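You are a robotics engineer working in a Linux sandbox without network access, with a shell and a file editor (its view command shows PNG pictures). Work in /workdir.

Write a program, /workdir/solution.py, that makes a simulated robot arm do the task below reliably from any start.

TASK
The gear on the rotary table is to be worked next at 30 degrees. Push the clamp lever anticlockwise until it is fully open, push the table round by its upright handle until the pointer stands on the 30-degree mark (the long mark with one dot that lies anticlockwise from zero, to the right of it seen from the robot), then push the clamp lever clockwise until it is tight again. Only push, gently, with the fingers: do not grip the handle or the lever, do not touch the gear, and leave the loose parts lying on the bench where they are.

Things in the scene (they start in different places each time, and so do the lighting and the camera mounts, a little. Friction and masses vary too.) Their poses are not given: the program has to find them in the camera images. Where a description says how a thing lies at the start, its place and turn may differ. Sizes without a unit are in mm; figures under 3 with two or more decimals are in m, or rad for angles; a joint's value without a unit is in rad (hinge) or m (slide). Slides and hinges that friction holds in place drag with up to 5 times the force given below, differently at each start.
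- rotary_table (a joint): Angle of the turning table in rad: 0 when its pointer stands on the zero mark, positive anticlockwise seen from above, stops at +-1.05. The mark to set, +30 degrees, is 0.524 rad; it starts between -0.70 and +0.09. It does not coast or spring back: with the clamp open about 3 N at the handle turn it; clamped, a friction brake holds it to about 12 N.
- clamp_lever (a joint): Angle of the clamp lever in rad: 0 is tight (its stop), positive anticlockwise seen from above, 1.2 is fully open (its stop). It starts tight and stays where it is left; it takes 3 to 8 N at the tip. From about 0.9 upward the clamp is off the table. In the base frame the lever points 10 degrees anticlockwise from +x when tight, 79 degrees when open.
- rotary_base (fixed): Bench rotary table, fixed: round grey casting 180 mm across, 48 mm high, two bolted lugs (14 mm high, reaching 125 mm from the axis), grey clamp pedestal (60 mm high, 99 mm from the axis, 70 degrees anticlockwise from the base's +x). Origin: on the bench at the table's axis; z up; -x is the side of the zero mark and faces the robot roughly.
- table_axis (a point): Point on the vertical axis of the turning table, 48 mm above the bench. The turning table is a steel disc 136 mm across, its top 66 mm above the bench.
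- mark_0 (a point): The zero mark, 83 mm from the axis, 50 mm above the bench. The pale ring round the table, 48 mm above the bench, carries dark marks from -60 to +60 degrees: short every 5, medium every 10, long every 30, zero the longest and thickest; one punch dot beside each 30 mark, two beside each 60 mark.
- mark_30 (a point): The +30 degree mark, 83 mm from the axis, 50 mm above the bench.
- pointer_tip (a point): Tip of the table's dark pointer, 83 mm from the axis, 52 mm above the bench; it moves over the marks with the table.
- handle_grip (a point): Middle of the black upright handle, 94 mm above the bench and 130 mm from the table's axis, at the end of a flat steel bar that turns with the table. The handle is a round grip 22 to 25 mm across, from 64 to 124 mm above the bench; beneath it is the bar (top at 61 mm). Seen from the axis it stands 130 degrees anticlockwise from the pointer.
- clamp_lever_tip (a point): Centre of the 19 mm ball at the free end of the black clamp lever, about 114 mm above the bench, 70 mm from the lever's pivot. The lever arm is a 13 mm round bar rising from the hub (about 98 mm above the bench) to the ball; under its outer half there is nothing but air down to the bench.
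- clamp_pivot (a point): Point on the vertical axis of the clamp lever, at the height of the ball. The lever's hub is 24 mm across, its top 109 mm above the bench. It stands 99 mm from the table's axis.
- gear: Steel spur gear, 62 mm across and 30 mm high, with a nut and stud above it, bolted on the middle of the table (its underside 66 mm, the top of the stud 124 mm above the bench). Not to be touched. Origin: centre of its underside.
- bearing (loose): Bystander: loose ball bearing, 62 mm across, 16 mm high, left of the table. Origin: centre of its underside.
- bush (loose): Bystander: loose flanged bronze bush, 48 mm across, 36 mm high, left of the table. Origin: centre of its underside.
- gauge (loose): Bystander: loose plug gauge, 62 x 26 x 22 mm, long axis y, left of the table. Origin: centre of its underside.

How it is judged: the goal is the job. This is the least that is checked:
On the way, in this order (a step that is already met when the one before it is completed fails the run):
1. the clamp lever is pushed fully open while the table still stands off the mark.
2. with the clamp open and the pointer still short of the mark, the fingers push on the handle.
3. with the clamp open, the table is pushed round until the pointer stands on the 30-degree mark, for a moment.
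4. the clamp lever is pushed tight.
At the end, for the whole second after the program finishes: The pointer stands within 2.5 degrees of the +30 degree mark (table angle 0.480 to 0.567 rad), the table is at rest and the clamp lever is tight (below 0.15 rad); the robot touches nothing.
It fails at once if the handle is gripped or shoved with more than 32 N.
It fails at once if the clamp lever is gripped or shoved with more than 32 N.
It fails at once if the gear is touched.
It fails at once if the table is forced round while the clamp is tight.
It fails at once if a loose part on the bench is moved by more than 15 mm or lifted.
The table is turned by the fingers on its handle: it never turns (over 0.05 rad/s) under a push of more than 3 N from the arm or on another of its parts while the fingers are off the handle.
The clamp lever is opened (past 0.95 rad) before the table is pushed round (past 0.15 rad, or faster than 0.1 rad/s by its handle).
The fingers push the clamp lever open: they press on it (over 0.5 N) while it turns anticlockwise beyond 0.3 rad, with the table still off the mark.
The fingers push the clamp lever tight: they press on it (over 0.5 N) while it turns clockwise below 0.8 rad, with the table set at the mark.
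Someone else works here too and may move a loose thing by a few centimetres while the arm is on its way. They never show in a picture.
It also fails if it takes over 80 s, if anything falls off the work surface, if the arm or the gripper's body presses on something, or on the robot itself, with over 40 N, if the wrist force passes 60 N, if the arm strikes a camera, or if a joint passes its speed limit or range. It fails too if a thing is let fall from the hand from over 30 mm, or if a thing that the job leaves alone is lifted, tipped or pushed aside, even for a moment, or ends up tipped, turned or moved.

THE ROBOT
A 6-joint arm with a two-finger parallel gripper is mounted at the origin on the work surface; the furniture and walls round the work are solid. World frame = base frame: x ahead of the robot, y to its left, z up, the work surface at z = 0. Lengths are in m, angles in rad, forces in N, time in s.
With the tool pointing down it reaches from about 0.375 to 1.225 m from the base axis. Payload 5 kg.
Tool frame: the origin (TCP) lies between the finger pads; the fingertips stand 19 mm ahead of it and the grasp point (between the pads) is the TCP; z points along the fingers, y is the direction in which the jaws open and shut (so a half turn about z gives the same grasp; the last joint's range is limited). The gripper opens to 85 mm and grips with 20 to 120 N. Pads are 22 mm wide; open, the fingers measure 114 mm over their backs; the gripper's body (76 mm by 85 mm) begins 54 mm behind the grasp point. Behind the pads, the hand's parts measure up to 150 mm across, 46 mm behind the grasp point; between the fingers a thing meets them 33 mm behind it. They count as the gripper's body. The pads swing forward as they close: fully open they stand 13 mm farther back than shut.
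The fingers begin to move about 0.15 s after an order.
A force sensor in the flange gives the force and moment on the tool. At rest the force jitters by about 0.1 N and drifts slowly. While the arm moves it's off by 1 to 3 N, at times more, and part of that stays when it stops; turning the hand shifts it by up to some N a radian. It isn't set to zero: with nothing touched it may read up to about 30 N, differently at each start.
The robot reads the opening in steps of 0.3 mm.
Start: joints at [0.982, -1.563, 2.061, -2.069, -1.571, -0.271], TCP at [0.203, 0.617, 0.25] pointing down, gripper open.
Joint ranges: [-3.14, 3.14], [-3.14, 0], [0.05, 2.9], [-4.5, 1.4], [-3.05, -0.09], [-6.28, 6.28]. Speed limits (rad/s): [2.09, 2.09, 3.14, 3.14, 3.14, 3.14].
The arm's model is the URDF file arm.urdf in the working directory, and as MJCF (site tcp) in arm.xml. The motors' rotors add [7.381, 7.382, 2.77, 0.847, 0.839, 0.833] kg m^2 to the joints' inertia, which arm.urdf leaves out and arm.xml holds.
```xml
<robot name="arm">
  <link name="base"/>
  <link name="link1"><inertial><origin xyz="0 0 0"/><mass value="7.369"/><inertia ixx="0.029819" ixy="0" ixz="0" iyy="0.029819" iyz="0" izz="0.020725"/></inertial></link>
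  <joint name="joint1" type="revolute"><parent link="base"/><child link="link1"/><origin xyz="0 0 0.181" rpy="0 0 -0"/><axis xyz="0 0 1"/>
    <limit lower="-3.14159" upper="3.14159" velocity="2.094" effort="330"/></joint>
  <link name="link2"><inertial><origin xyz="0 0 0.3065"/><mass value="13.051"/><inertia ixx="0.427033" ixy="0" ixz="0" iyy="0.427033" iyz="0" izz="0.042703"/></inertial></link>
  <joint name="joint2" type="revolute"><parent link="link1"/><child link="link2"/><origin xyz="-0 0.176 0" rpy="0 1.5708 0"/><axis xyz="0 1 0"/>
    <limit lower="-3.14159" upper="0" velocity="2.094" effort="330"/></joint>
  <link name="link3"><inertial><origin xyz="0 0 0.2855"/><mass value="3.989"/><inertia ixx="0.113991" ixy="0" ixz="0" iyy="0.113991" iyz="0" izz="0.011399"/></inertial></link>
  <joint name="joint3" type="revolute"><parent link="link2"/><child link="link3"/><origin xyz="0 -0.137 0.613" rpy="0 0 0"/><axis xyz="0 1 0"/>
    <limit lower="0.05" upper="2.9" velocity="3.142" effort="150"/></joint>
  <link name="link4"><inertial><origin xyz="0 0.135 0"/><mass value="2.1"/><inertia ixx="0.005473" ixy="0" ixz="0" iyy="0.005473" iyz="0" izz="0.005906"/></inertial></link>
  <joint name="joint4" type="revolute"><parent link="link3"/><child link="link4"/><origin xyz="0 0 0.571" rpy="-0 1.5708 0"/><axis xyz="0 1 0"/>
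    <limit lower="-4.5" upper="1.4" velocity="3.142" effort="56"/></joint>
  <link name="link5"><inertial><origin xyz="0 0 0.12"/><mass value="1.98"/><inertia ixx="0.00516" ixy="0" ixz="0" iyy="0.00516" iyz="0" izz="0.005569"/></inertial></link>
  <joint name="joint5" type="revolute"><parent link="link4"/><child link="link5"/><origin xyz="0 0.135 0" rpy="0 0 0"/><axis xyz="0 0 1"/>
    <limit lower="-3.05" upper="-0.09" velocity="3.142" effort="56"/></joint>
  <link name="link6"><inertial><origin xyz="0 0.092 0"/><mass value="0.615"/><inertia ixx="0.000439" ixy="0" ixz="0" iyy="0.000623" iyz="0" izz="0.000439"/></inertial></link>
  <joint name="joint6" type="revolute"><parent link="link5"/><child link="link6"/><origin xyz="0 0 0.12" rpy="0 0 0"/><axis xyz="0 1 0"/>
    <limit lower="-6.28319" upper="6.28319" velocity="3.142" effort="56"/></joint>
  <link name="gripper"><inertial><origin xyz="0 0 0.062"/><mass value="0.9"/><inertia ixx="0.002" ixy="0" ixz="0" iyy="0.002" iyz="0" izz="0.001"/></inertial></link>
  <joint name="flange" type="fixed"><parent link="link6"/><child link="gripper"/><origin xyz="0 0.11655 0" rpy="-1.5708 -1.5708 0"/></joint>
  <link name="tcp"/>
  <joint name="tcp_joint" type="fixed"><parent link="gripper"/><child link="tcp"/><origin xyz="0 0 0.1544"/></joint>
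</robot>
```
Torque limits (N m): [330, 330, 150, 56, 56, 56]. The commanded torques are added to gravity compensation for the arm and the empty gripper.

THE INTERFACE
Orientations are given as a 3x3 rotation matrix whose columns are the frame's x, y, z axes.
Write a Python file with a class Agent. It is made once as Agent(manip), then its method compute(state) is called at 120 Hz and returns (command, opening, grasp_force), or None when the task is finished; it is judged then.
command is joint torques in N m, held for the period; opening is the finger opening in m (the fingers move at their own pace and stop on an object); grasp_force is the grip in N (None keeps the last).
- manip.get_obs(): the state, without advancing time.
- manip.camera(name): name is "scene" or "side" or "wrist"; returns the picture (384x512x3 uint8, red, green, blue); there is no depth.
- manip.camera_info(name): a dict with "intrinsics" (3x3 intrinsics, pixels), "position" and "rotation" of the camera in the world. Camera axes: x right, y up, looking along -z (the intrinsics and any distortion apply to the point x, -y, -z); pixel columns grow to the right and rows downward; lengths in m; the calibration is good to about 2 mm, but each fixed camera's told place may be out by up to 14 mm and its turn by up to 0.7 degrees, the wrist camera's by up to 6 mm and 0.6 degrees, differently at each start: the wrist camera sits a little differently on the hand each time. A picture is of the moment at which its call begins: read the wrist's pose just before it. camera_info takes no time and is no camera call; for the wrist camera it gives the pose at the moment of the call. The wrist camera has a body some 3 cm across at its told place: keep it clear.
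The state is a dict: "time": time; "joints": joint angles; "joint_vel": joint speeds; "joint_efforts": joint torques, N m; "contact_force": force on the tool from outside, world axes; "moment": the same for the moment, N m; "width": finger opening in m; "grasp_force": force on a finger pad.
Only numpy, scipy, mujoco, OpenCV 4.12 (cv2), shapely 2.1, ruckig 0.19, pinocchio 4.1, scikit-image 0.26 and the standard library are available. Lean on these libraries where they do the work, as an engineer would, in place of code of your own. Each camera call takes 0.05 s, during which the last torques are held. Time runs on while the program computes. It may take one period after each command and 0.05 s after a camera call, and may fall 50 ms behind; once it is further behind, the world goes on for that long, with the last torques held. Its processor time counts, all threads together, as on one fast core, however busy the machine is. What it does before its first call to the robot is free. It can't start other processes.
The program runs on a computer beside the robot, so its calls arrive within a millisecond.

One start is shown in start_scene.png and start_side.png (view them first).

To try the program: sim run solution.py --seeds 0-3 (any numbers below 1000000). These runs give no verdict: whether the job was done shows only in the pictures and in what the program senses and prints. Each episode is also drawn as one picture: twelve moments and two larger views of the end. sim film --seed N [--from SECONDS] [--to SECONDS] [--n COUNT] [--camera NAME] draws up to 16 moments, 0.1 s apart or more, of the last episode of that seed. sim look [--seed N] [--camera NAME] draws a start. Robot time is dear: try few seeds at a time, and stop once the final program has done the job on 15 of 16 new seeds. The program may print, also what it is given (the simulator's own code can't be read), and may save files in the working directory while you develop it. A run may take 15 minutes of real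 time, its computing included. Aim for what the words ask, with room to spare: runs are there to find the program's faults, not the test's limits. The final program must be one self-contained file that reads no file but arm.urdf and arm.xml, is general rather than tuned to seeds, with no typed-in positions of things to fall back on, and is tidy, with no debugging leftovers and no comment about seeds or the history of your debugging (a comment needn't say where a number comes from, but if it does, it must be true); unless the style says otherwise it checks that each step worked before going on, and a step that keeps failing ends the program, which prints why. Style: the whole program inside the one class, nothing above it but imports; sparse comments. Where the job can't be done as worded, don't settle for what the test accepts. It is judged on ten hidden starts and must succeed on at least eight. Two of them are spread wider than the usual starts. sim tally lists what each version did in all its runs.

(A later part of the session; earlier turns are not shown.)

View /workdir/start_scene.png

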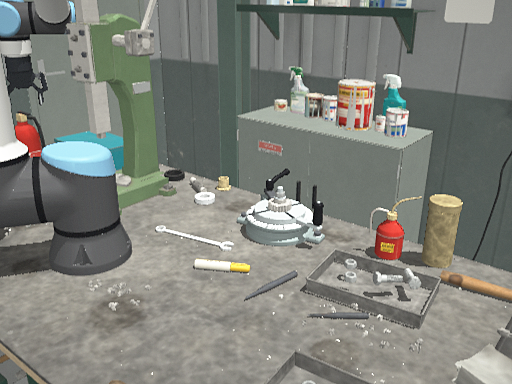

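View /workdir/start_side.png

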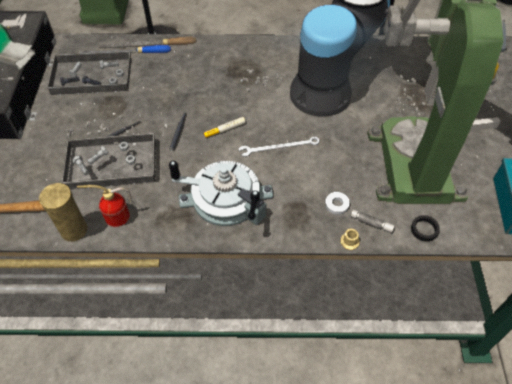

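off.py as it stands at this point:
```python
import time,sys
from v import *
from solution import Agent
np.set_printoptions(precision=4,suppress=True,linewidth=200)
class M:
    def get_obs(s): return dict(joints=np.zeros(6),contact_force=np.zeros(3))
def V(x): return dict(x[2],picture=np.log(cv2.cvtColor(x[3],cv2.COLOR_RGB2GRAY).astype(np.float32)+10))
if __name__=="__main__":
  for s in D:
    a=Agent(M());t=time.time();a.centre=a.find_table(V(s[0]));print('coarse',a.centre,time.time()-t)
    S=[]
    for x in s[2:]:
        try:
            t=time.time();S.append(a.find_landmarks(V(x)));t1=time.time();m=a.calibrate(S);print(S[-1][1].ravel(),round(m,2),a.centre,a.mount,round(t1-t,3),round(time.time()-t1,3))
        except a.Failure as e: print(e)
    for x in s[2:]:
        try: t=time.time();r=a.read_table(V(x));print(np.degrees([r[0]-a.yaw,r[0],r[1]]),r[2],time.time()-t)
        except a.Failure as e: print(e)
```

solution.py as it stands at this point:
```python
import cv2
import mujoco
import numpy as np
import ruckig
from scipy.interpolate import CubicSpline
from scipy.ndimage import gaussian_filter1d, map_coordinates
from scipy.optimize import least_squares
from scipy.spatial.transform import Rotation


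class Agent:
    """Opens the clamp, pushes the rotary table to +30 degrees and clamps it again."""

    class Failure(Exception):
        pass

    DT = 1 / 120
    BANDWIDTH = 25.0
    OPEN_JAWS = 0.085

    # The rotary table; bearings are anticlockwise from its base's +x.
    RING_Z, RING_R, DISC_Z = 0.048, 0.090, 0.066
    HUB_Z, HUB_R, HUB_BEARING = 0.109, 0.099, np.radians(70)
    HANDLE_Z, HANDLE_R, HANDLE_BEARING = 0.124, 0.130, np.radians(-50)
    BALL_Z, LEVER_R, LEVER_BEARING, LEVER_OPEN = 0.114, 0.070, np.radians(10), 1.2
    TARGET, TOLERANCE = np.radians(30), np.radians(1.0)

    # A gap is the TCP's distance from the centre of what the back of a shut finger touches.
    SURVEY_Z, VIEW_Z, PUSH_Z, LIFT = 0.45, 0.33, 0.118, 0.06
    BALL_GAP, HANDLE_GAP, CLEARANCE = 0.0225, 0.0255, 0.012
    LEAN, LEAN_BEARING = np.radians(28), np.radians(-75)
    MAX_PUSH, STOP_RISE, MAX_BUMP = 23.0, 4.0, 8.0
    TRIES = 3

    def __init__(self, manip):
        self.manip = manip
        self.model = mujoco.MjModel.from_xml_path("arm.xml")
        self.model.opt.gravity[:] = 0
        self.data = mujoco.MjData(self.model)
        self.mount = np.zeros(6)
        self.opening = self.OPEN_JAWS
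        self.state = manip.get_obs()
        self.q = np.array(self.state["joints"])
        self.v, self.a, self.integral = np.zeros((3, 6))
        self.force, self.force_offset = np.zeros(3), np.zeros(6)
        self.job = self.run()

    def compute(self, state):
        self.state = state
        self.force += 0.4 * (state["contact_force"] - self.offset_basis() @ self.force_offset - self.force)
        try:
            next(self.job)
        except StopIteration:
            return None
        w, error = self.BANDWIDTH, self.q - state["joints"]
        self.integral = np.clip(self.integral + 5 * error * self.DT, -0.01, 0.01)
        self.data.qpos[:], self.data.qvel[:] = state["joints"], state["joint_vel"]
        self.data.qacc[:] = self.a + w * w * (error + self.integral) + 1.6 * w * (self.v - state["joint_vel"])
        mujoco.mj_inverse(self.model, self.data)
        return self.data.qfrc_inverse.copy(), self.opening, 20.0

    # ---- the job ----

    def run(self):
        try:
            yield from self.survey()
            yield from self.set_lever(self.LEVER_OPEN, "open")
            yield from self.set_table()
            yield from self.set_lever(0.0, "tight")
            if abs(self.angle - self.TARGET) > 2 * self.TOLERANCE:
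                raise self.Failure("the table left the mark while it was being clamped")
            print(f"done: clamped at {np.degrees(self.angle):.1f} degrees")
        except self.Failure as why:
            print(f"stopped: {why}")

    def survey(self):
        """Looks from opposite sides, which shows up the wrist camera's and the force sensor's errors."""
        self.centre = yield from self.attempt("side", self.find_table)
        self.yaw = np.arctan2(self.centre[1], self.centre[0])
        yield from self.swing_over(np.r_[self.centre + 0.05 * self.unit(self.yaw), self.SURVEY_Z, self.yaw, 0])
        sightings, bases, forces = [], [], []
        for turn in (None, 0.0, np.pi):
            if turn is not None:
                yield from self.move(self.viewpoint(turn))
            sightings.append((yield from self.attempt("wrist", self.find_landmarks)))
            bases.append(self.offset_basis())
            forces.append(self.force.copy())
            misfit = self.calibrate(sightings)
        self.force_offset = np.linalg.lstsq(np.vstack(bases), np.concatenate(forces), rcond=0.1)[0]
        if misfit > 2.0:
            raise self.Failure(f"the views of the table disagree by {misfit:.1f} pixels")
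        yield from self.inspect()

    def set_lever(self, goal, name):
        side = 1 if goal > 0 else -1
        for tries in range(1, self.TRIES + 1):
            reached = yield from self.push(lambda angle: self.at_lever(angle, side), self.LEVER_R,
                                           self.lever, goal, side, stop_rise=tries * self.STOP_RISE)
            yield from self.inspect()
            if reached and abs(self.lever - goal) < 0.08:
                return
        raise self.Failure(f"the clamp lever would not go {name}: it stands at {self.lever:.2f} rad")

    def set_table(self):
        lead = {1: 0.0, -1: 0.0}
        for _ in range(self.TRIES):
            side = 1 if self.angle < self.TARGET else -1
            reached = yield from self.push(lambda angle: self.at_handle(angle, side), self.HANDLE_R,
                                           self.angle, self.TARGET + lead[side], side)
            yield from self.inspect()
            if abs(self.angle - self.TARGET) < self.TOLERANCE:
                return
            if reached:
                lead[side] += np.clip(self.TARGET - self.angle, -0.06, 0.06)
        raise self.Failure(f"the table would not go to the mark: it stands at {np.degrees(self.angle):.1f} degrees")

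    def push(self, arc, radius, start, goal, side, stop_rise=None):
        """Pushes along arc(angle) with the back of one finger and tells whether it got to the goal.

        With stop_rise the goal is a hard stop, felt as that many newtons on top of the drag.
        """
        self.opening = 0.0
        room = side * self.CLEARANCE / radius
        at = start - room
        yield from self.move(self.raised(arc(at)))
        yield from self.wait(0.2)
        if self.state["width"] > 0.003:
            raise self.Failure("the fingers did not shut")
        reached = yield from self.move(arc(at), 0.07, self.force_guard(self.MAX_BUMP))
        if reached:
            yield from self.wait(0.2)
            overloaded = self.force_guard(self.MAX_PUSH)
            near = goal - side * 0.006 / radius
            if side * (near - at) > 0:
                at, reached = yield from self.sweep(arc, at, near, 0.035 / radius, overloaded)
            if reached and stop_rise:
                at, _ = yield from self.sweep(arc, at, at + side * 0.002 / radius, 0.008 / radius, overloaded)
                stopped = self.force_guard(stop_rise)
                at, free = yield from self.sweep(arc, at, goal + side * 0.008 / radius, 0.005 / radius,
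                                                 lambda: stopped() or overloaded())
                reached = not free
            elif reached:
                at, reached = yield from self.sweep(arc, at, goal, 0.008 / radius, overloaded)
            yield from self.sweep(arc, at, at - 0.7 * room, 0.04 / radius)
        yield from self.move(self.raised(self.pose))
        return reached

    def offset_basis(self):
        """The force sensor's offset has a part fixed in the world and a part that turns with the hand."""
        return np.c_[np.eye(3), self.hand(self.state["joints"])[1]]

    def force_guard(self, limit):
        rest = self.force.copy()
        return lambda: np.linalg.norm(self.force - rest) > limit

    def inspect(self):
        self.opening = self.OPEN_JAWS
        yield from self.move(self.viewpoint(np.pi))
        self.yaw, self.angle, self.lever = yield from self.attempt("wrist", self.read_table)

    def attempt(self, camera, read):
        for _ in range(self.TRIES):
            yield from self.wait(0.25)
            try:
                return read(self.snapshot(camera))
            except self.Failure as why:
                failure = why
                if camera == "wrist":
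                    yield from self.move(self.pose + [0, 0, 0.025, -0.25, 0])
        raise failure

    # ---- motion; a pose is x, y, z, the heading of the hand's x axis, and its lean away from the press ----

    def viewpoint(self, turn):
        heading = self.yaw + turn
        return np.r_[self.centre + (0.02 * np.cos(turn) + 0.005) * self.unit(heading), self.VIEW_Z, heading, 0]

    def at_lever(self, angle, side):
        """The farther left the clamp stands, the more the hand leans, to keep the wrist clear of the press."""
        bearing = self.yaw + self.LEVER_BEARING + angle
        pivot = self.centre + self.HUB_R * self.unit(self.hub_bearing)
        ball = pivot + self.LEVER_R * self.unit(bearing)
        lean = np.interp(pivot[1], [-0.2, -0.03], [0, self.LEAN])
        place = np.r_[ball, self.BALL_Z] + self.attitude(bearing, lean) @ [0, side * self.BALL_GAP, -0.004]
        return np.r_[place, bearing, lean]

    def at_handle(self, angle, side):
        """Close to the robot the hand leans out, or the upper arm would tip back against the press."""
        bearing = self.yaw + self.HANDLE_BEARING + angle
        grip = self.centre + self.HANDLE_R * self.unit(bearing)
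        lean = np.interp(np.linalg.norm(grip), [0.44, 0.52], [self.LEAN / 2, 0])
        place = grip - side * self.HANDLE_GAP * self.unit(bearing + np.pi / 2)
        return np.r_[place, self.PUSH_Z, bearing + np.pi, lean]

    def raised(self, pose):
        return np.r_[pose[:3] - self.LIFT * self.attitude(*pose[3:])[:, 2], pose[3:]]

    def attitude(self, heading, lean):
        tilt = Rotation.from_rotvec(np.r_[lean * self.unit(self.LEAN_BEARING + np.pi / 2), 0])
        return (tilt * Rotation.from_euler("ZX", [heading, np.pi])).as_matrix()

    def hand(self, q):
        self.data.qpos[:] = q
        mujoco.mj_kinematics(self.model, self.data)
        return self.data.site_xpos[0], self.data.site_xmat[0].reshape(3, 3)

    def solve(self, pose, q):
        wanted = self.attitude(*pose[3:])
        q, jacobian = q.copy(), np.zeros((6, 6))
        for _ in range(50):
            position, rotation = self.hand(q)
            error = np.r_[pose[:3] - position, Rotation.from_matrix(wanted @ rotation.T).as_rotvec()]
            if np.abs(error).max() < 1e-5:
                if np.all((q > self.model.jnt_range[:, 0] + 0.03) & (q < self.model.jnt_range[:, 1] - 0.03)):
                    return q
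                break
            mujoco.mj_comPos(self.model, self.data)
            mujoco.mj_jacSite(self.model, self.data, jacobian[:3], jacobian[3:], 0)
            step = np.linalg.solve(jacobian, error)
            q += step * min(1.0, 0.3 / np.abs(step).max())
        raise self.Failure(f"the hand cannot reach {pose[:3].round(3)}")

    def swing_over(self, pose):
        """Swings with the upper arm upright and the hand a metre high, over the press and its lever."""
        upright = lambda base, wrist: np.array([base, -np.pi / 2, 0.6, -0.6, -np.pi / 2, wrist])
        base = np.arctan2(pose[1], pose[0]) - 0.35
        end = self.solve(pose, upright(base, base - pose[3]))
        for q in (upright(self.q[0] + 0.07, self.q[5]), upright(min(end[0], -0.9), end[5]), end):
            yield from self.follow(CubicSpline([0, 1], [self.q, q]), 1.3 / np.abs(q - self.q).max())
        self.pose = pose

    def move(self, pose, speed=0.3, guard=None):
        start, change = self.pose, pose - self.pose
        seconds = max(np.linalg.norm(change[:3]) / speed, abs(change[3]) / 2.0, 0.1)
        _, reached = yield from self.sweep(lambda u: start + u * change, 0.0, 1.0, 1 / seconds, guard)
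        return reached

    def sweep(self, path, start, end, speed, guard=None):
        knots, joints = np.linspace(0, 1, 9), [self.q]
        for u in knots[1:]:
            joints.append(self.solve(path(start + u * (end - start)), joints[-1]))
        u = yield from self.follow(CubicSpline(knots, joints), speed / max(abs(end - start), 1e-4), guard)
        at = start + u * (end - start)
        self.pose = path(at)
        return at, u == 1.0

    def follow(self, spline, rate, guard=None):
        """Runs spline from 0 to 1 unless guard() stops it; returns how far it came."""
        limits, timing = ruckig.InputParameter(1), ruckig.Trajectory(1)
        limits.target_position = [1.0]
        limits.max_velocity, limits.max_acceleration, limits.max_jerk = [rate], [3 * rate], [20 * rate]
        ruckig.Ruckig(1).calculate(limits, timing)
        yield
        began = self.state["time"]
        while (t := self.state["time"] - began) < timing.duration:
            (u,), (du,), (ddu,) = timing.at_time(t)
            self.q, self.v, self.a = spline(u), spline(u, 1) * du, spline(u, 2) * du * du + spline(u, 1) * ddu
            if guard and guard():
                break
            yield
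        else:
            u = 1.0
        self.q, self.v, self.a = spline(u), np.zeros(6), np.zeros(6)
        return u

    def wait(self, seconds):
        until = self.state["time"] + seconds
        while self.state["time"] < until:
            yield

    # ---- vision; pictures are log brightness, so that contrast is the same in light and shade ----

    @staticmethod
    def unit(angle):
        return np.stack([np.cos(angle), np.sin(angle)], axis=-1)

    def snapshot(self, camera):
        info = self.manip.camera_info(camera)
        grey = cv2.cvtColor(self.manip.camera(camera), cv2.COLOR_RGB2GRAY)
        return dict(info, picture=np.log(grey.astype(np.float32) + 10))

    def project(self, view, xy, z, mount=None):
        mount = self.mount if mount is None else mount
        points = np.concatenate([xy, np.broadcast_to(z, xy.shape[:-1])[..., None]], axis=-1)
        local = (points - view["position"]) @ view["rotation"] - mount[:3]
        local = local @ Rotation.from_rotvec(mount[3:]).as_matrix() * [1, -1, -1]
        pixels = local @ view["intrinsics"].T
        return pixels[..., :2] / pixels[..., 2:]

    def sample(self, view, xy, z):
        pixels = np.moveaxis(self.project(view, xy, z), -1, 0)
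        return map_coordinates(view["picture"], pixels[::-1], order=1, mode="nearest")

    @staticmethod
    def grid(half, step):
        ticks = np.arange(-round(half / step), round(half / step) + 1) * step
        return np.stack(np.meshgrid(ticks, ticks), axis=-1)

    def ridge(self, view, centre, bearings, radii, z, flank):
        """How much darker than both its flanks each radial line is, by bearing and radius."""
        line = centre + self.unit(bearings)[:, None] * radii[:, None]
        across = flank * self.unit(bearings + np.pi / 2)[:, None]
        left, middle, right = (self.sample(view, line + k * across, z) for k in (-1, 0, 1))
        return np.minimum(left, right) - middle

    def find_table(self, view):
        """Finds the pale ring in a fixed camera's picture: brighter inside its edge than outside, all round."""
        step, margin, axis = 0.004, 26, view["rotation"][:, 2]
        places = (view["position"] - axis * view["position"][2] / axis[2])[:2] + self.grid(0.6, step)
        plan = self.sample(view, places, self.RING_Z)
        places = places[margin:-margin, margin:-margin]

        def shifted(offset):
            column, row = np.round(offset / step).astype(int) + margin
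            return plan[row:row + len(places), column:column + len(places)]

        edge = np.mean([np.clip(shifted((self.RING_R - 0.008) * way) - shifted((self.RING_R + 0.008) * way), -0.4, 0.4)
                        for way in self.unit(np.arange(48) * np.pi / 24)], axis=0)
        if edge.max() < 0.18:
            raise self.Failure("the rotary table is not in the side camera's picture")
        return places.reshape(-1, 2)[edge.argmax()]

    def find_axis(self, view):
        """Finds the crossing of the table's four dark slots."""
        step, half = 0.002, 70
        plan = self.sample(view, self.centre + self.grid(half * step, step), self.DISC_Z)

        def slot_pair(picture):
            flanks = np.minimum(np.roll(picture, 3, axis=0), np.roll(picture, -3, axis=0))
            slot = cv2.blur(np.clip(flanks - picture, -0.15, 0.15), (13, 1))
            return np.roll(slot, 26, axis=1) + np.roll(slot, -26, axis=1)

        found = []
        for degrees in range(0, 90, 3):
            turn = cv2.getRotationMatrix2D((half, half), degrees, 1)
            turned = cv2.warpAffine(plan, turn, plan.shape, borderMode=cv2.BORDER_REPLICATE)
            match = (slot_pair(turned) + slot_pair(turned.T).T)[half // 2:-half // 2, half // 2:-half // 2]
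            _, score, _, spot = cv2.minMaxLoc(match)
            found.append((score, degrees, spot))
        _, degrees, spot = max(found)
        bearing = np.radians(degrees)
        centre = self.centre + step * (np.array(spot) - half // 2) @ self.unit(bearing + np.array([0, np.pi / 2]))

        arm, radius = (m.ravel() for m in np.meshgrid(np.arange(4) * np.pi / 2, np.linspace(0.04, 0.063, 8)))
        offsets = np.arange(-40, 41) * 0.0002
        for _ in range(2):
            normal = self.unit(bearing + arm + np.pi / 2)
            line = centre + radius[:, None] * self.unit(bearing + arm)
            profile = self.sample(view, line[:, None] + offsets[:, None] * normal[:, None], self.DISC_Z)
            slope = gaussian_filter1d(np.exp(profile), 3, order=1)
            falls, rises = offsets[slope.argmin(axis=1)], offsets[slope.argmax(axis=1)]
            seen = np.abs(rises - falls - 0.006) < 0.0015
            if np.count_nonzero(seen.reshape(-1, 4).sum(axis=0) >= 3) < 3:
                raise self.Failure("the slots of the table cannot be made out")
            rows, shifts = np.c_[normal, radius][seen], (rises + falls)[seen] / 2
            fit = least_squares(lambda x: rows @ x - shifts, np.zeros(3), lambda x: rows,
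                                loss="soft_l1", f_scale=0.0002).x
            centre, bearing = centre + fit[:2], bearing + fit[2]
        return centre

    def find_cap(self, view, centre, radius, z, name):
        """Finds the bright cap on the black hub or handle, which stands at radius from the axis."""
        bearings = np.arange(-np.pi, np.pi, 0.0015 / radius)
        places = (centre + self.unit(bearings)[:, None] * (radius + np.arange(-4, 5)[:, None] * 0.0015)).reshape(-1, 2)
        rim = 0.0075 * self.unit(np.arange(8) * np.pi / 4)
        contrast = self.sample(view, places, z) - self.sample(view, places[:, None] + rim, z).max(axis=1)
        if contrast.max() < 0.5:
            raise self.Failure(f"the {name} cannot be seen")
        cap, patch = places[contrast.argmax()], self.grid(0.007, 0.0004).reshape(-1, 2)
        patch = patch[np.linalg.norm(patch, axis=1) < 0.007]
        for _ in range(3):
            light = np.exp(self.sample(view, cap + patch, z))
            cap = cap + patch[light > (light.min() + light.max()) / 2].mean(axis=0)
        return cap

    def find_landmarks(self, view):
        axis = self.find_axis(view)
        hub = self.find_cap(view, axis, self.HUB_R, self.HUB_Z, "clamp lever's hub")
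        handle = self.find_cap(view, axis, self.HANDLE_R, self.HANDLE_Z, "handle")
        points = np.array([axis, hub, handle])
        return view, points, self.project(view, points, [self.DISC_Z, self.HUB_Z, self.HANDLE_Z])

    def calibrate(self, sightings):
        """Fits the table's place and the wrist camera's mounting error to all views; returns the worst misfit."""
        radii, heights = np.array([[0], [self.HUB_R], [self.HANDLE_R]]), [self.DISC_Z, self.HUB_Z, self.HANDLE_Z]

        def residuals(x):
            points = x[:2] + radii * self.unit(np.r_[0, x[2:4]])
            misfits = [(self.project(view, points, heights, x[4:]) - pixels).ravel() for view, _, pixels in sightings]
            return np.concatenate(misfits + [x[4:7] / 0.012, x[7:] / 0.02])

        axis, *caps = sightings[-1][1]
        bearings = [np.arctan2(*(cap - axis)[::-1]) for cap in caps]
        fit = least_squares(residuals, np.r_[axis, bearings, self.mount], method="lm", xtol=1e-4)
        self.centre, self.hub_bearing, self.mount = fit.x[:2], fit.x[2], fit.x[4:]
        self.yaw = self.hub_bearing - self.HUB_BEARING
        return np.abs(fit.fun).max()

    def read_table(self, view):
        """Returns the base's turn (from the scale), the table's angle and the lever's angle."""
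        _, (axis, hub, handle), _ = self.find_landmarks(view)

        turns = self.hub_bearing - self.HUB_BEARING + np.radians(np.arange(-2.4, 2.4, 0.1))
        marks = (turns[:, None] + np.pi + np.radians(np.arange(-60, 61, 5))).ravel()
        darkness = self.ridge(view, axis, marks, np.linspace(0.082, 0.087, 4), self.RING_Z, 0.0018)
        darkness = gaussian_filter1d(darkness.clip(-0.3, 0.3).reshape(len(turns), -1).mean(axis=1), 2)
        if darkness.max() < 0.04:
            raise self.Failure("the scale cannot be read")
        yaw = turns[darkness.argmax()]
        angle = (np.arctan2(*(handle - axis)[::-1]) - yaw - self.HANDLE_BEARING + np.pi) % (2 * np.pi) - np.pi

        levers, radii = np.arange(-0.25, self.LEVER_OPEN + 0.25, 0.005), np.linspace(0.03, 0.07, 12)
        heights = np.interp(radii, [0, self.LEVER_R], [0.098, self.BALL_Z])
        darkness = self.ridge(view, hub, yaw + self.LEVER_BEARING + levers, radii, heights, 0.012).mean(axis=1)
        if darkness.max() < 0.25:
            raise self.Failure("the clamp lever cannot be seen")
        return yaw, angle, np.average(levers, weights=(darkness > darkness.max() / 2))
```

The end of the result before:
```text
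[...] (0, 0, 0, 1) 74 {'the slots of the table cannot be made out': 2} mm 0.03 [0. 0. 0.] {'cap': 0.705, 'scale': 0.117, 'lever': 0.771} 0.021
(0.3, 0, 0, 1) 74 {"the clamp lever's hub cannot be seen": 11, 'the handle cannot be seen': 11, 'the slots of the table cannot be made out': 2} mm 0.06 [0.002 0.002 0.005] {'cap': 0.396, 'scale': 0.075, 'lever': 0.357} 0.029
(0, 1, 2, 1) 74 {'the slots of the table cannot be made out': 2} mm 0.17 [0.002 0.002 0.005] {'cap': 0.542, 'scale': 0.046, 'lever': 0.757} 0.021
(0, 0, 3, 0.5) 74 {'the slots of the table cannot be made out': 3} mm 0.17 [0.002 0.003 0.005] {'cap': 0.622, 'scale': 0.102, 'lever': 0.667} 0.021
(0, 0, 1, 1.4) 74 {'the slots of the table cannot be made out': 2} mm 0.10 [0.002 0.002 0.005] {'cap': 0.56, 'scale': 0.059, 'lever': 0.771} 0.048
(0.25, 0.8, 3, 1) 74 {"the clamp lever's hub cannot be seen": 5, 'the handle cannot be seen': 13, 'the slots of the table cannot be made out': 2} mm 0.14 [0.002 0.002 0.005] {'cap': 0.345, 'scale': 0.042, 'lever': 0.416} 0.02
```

```bash
cd /workdir; python3 - <<'E'
import glob,pickle,numpy as np
from off import M
src=open('solution.py').read().replace("            seen = ","            W.append(((rises-falls)*1000).reshape(-1,4).T.round(1));C.append((centre,bearing))\n            seen = ")
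ns={'W':[],'C':[]};exec(src,ns)
for f in sorted(glob.glob('d/r_*')):
    l,vs,_,m,c,h=pickle.load(open(f,'rb'));o=[]
    for v in vs[1:]:
        a=ns['Agent'](M());a.centre=c
        try:a.find_axis(v)
        except a.Failure:print(ns['C'][-1],'\n',ns['W'][-1])
        o.append(float(np.median(ns['W'][-1]).round(1)))
    print(f,o)
E
```

```text
d/r_0.3878_-0.3406.pkl [6.8, 7.1, 7.2, 7.2, 7.2, 7.2, 7.2]
d/r_0.3948_-0.2886.pkl [6.6, 6.8, 6.8, 6.8, 6.8, 7.0, 6.9]
d/r_0.3969_-0.2960.pkl [6.6, 7.0, 7.2, 7.0, 7.0, 7.0, 7.0]
d/r_0.4068_-0.3116.pkl [6.8, 7.2, 7.2, 7.2, 7.2, 7.2, 7.1, 7.2]
d/r_0.4167_-0.1819.pkl [6.4, 6.8, 7.0, 7.0, 7.0, 7.0, 7.0]
d/r_0.4197_-0.2844.pkl [7.0, 7.2, 7.3, 7.4, 7.3, 7.2, 7.2]
d/r_0.4230_-0.1644.pkl [6.8, 7.0, 7.2, 7.0, 7.0, 7.2, 7.2]
d/r_0.4249_-0.3140.pkl [6.4, 6.8, 7.0, 7.0, 7.0, 6.8, 7.0]
(array([ 0.4351, -0.2637]), np.float64(1.5184364492350666)) 
 [[7.4 7.2 7.  6.8 7.2 7.  7.6 7.2]
 [8.  8.  8.  7.8 7.8 8.2 7.8 7.6]
 [7.8 7.6 7.8 7.2 7.4 7.6 7.6 7.4]
 [7.2 7.6 7.4 7.8 8.  8.4 8.2 7.8]]
(array([ 0.4371, -0.2638]), np.float64(1.5184364492350666)) 
 [[6.4 6.8 7.  7.  7.6 7.4 8.  7.2]
 [7.8 7.4 7.6 7.8 7.4 7.6 7.8 8.2]
 [7.6 7.  7.2 7.4 7.4 7.4 7.6 7.4]
 [7.4 7.4 7.6 8.  8.  8.  7.8 7.6]]
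d/r_0.4327_-0.2716.pkl [7.6, 7.5, 7.6]
d/r_0.4396_-0.1485.pkl [7.0, 7.2, 7.4, 7.4, 7.2, 7.4, 7.4]
(array([ 0.4556, -0.2603]), np.float64(0.9316635725487783)) 
 [[7.  7.  7.2 7.2 7.  5.2 5.8 6.8]
 [7.8 7.6 7.8 7.6 7.6 7.8 7.6 7.6]
 [7.4 7.6 7.6 7.6 7.6 7.4 7.6 7.6]
 [7.6 7.6 7.4 7.2 7.2 7.6 7.2 7.2]]
d/r_0.4522_-0.2635.pkl [7.0, 7.2, 7.4, 7.3, 7.4, 7.6, 7.4]
```

```bash
cd /workdir; sed -i 's/np.abs(rises - falls - 0.006) < 0.0015/np.abs(rises - falls - 0.0072) < 0.002/; s/contrast.max() < 0.5/contrast.max() < 0.25/; s/darkness.max() < 0.04/darkness.max() < 0.025/; s/darkness.max() < 0.25/darkness.max() < 0.18/' solution.py; python3 bench.py solution.py; python3 - <<'E'
import glob,pickle,numpy as np
from off import M
src=open('solution.py').read().replace("        if contrast.max() <","        W.append(contrast[np.linalg.norm(places-places[contrast.argmax()],axis=1)>.012].max())\n        if contrast.max() <").replace("        if darkness.max() < 0.18","        L.append(darkness[abs(levers-levers[darkness.argmax()])>.25].max())\n        if darkness.max() < 0.18")
ns={'W':[],'L':[]};exec(src,ns)
for f in sorted(glob.glob('d/r_*')):
    l,vs,_,m,c,h=pickle.load(open(f,'rb'))
    for k,v in enumerate(vs[1:]):
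        a=ns['Agent'](M());a.centre=c;a.hub_bearing=h;a.mount=m;(a.read_table if k>2 else a.find_landmarks)(v)
print('false cap',np.sort(ns['W'])[-6:],'false lever',np.sort(ns['L'])[-6:])
E
```

```text
(0, 0, 0, 1) 74 {} mm 0.03 [0. 0. 0.] {'cap': 0.622, 'scale': 0.117, 'lever': 0.772} 0.021
(0.3, 0, 0, 1) 74 {} mm 0.05 [0.002 0.002 0.005] {'cap': 0.386, 'scale': 0.074, 'lever': 0.357} 0.034
(0, 1, 2, 1) 74 {} mm 0.21 [0.002 0.002 0.005] {'cap': 0.561, 'scale': 0.046, 'lever': 0.757} 0.02
(0, 0, 3, 0.5) 74 {} mm 0.21 [0.002 0.003 0.005] {'cap': 0.592, 'scale': 0.102, 'lever': 0.667} 0.021
(0, 0, 1, 1.4) 74 {} mm 0.09 [0.002 0.002 0.005] {'cap': 0.561, 'scale': 0.059, 'lever': 0.772} 0.02
(0.25, 0.8, 3, 1) 74 {} mm 0.17 [0.002 0.003 0.005] {'cap': 0.361, 'scale': 0.04, 'lever': 0.416} 0.02
false cap [0.6105 0.628  0.6342 0.6377 0.6421 0.7156] false lever [0.0738 0.0747 0.0854 0.0878 0.1475 0.1513]
```

```bash
cd /workdir; cat > fc.py <<'E'
import glob,pickle,numpy as np,cv2
from off import M
src=open('solution.py').read().replace("        if contrast.max() <","        o=np.where(np.linalg.norm(places-places[contrast.argmax()],axis=1)>.012,contrast,-9);W.append((contrast.max()-o.max(),contrast.max(),o.max(),name,view,self.project(view,places[o.argmax()],z)))\n        if contrast.max() <")
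ns={'W':[]};exec(src,ns)
for f in sorted(glob.glob('d/r_*')):
    l,vs,_,m,c,h=pickle.load(open(f,'rb'))
    for k,v in enumerate(vs[1:]):
        a=ns['Agent'](M());a.centre=c;a.hub_bearing=h;a.mount=m;a.find_landmarks(v)
out=[]
for w in sorted(ns['W'],key=lambda w:w[0])[:6]:
    print(np.round(w[:3],2),w[3]);im=cv2.cvtColor((np.exp(w[4]['picture'])-10).clip(0,255).astype(np.uint8),8);cv2.circle(im,tuple(map(int,w[5])),12,(0,0,255));out.append(im)
print('min true',min(w[1] for w in ns['W']),'max false',max(w[2] for w in ns['W']))
cv2.imwrite('m.png',np.vstack([np.hstack(out[:3]),np.hstack(out[3:])]))
E
python3 fc.py
```

View /workdir/m.png

```text
[0.21 0.93 0.72] handle
[0.33 0.8  0.47] handle
[0.37 0.62 0.25] clamp lever's hub
[0.38 0.83 0.44] clamp lever's hub
[0.41 0.88 0.47] handle
[0.41 0.64 0.23] clamp lever's hub
min true 0.62170506 max false 0.71561
```

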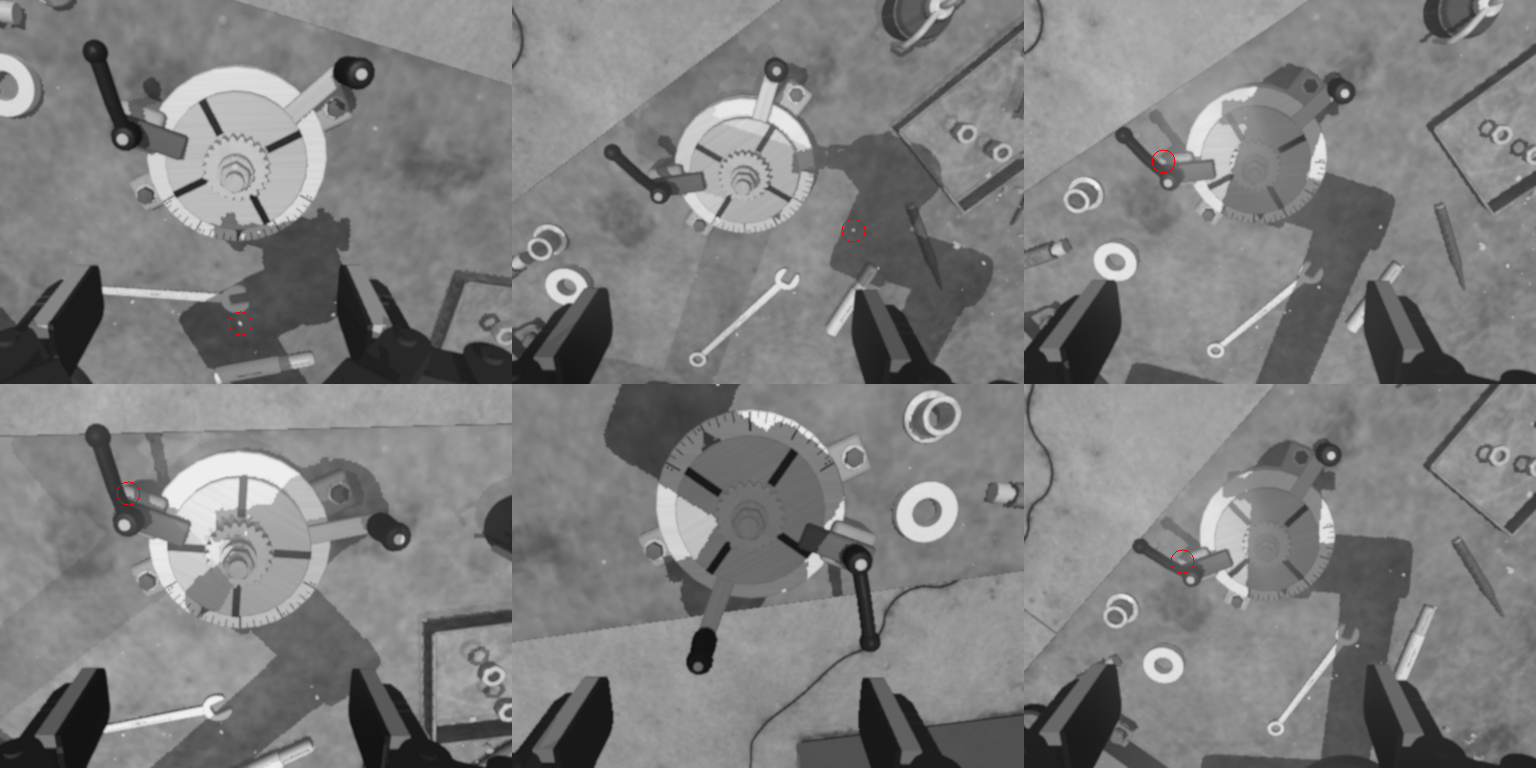

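```bash
cd /workdir; python3 - <<'E'
s=open('solution.py').read()
a=s.index("        rim = 0.0075");b=s.index("        if contrast.max()")
s=s[:a]+'''        ways = self.unit(np.arange(8) * np.pi / 4)
        face, rim = (self.sample(view, places[:, None] + size * ways, z) for size in (0.0025, 0.007))
        contrast = face.min(axis=1) - (rim.max(axis=1) + rim.mean(axis=1)) / 2
'''+s[b:]
open('solution.py','w').write(s)
E
python3 fc.py; python3 bench.py solution.py
```

```text
[0.45 0.91 0.47] clamp lever's hub
[0.46 0.79 0.33] clamp lever's hub
[0.48 0.62 0.14] clamp lever's hub
[0.48 0.62 0.14] clamp lever's hub
[0.49 0.86 0.37] clamp lever's hub
[0.51 0.92 0.4 ] clamp lever's hub
min true 0.6174817 max false 0.48842287
(0, 0, 0, 1) 74 {} mm 0.03 [0. 0. 0.] {'cap': 0.617, 'scale': 0.117, 'lever': 0.772} 0.027
(0.3, 0, 0, 1) 74 {} mm 0.05 [0.002 0.002 0.005] {'cap': 0.323, 'scale': 0.074, 'lever': 0.357} 0.036
(0, 1, 2, 1) 74 {} mm 0.21 [0.002 0.002 0.005] {'cap': 0.479, 'scale': 0.046, 'lever': 0.758} 0.027
(0, 0, 3, 0.5) 74 {} mm 0.21 [0.002 0.003 0.005] {'cap': 0.543, 'scale': 0.102, 'lever': 0.668} 0.027
(0, 0, 1, 1.4) 74 {} mm 0.08 [0.002 0.002 0.005] {'cap': 0.601, 'scale': 0.059, 'lever': 0.772} 0.054
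(0.25, 0.8, 3, 1) 74 {} mm 0.16 [0.002 0.003 0.005] {'cap': 0.318, 'scale': 0.04, 'lever': 0.416} 0.026
```

```bash
cd /workdir; sim run solution.py --seeds 2000 | grep -v printed; sim run solution.py --seeds 3000-3007 | grep -v -e printed
```

```text
seed 2000: ran (46.16 s)
  peaks (forces smoothed over 0.04 s; joint_speed as a share of its limit): {'wrist_N': 9.55, 'joint_speed': 0.73}
    done: clamped at 30.1 degrees
seed 2000 drawn, picture: /workdir/pics/film_28_2000.png
1 run
seed 3000: ran (47.24 s)
  peaks (forces smoothed over 0.04 s; joint_speed as a share of its limit): {'wrist_N': 10.11, 'joint_speed': 0.74}
    done: clamped at 30.2 degrees
seed 3001: ran (44.43 s)
  peaks (forces smoothed over 0.04 s; joint_speed as a share of its limit): {'wrist_N': 10.48, 'joint_speed': 0.68}
    done: clamped at 29.8 degrees
seed 3002: ran (46.86 s)
  peaks (forces smoothed over 0.04 s; joint_speed as a share of its limit): {'wrist_N': 10.12, 'joint_speed': 0.69}
    done: clamped at 29.9 degrees
seed 3003: ran (46.56 s)
  peaks (forces smoothed over 0.04 s; joint_speed as a share of its limit): {'wrist_N': 10.46, 'joint_speed': 0.72}
    done: clamped at 29.9 degrees
seed 3004: ran (44.57 s)
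  peaks (forces smoothed over 0.04 s; joint_speed as a share of its limit): {'wrist_N': 9.53, 'joint_speed': 0.74}
    done: clamped at 30.2 degrees
seed 3005: ran (47.38 s)
  peaks (forces smoothed over 0.04 s; joint_speed as a share of its limit): {'wrist_N': 10.07, 'joint_speed': 0.76}
    done: clamped at 30.0 degrees
seed 3006: ran (45.43 s)
  peaks (forces smoothed over 0.04 s; joint_speed as a share of its limit): {'wrist_N': 10.71, 'joint_speed': 0.75}
    done: clamped at 29.9 degrees
seed 3007: ran (46.96 s)
  peaks (forces smoothed over 0.04 s; joint_speed as a share of its limit): {'wrist_N': 10.09, 'joint_speed': 0.72}
    done: clamped at 30.2 degrees
seed 3000 drawn, picture: /workdir/pics/film_36_3000.png
seed 3001 drawn, picture: /workdir/pics/film_36_3001.png
seed 3002 drawn, picture: /workdir/pics/film_36_3002.png
seed 3003 drawn, picture: /workdir/pics/film_36_3003.png
seed 3004 drawn, picture: /workdir/pics/film_36_3004.png
seed 3005 drawn, picture: /workdir/pics/film_36_3005.png
seed 3006 drawn, picture: /workdir/pics/film_36_3006.png
seed 3007 drawn, picture: /workdir/pics/film_36_3007.png
8 run
```

```bash
cd /workdir; sim run solution.py --seeds 3008-3015 | grep -v -e printed -e drawn; sim tally; python3 - <<'E'
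import cv2,glob,numpy as np
I=[cv2.imread(glob.glob(f'pics/film_*_{s}.png')[0]) for s in range(3000,3016)]
g=lambda L,n:np.vstack([np.hstack(L[i:i+n]) for i in range(0,len(L),n)])
cv2.imwrite('m.png',cv2.convertScaleAbs(g([x[690:1060,60:520] for x in I],4),alpha=1.2))
cv2.imwrite('m2.png',cv2.convertScaleAbs(g([np.hstack([x[90:170,60:240],x[540:620,960:1140]]) for x in I],2),alpha=1.6).repeat(2,0).repeat(2,1))
E
```

View /workdir/m.png

View /workdir/m2.png

```text
seed 3008: ran (45.42 s)
  peaks (forces smoothed over 0.04 s; joint_speed as a share of its limit): {'wrist_N': 9.91, 'joint_speed': 0.75}
    done: clamped at 30.0 degrees
seed 3009: ran (46.83 s)
  peaks (forces smoothed over 0.04 s; joint_speed as a share of its limit): {'wrist_N': 10.49, 'joint_speed': 0.75}
    done: clamped at 29.9 degrees
seed 3010: ran (44.61 s)
  peaks (forces smoothed over 0.04 s; joint_speed as a share of its limit): {'wrist_N': 10.71, 'joint_speed': 0.74}
    done: clamped at 29.8 degrees
seed 3011: ran (45.8 s)
  peaks (forces smoothed over 0.04 s; joint_speed as a share of its limit): {'wrist_N': 9.55, 'joint_speed': 0.75}
    done: clamped at 30.1 degrees
seed 3012: ran (45.93 s)
  peaks (forces smoothed over 0.04 s; joint_speed as a share of its limit): {'wrist_N': 13.02, 'joint_speed': 0.76}
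    done: clamped at 30.4 degrees
seed 3013: ran (45.3 s)
  peaks (forces smoothed over 0.04 s; joint_speed as a share of its limit): {'wrist_N': 10.72, 'joint_speed': 0.76}
    done: clamped at 29.9 degrees
seed 3014: ran (46.37 s)
  peaks (forces smoothed over 0.04 s; joint_speed as a share of its limit): {'wrist_N': 12.25, 'joint_speed': 0.74}
    done: clamped at 30.5 degrees
seed 3015: ran (47.4 s)
  peaks (forces smoothed over 0.04 s; joint_speed as a share of its limit): {'wrist_N': 10.53, 'joint_speed': 0.73}
    done: clamped at 29.7 degrees
8 run
version 1, probe.py: 1 runs, on seeds 0; peak wrist force 0 N, highest fall 0 mm, largest shift of a thing to be left alone 0 mm
version 2, t1.py: 1 runs, on seeds 0; peak wrist force 1 N, highest fall 0 mm, largest shift of a thing to be left alone 0 mm
version 3, t2.py: 4 runs, on seeds 0-3; peak wrist force 2 N, highest fall 0 mm, largest shift of a thing to be left alone 0 mm
version 4, dbg.py: 1 runs, on seeds 0; peak wrist force 13 N, highest fall 0 mm, largest shift of a thing to be left alone 0 mm
version 5, dbg.py: 4 runs, on seeds 18,21,25,29; peak wrist force 18 N, highest fall 0 mm, largest shift of a thing to be left alone 0 mm
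version 6, dbg.py: 3 runs, on seeds 21,29,43; peak wrist force 11 N, highest fall 0 mm, largest shift of a thing to be left alone 0 mm
version 7, dbg.py: 5 runs, on seeds 100-103,2000; peak wrist force 11 N, highest fall 0 mm, largest shift of a thing to be left alone 0 mm
version 8, solution.py: 8 runs, on seeds 2000-2007; peak wrist force 12 N, highest fall 0 mm, largest shift of a thing to be left alone 0 mm
version 9, solution.py as it stands: 17 runs, on seeds 2000,3000-3015; peak wrist force 13 N, highest fall 0 mm, largest shift of a thing to be left alone 0 mm
```

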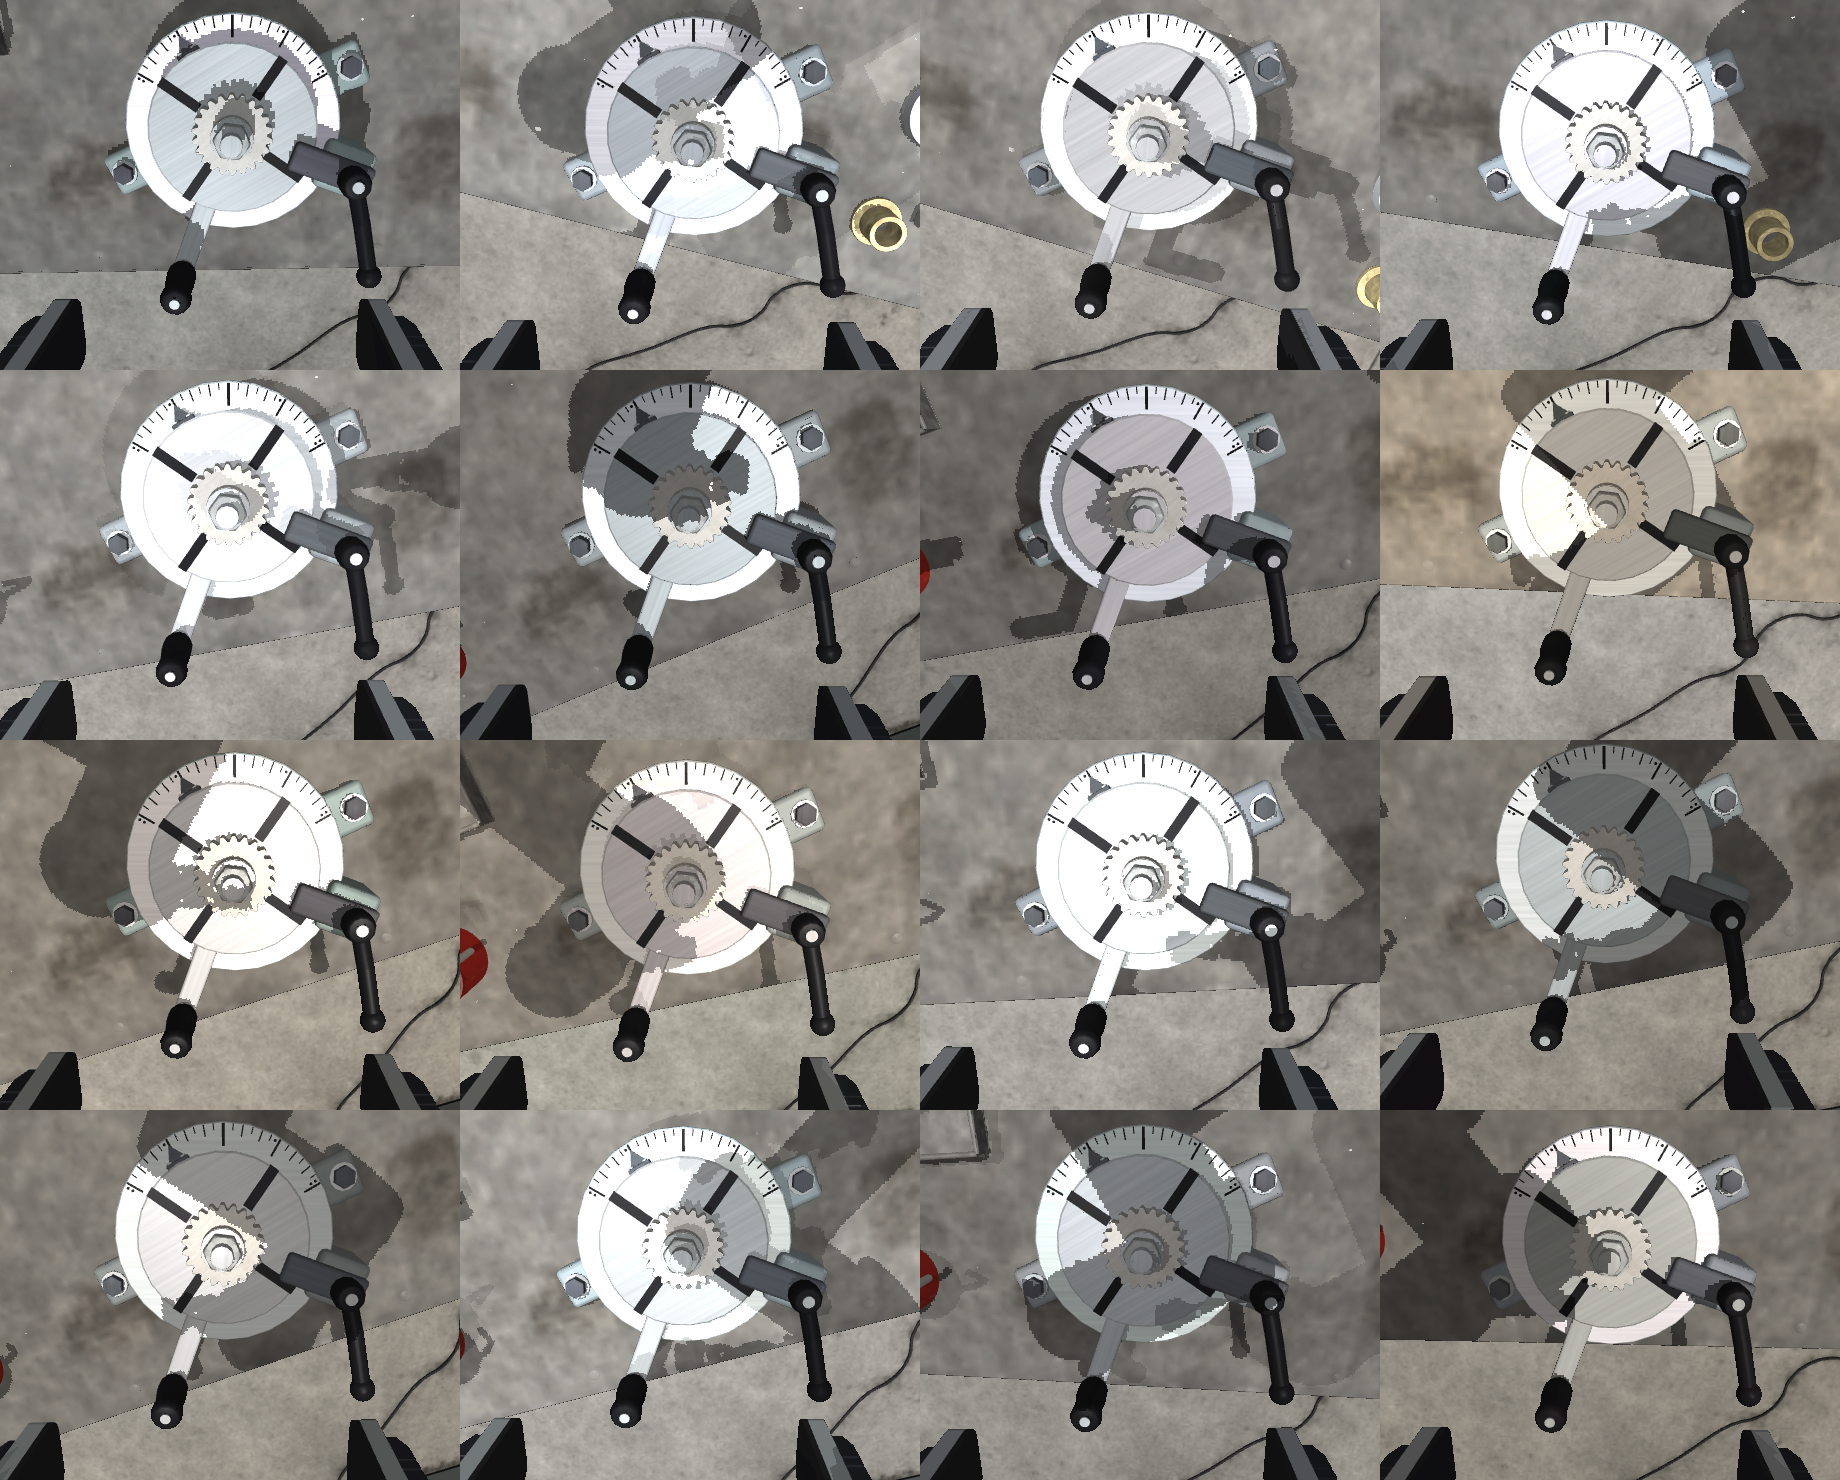

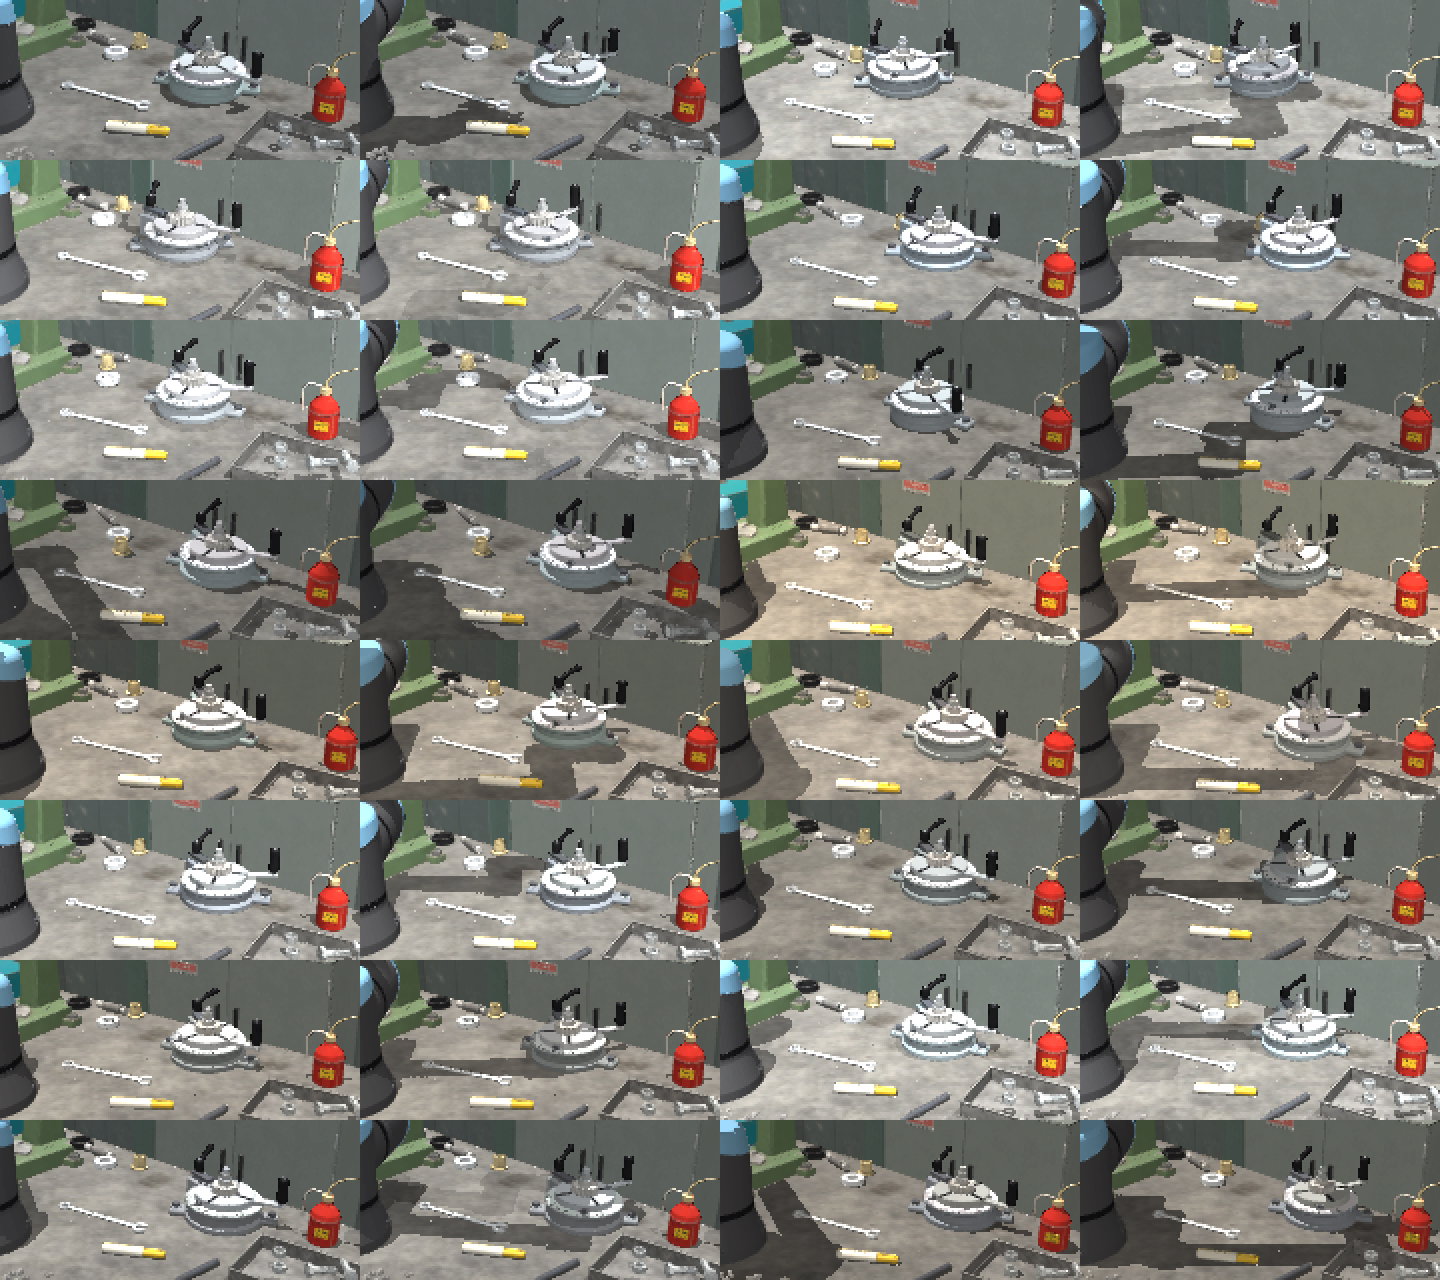

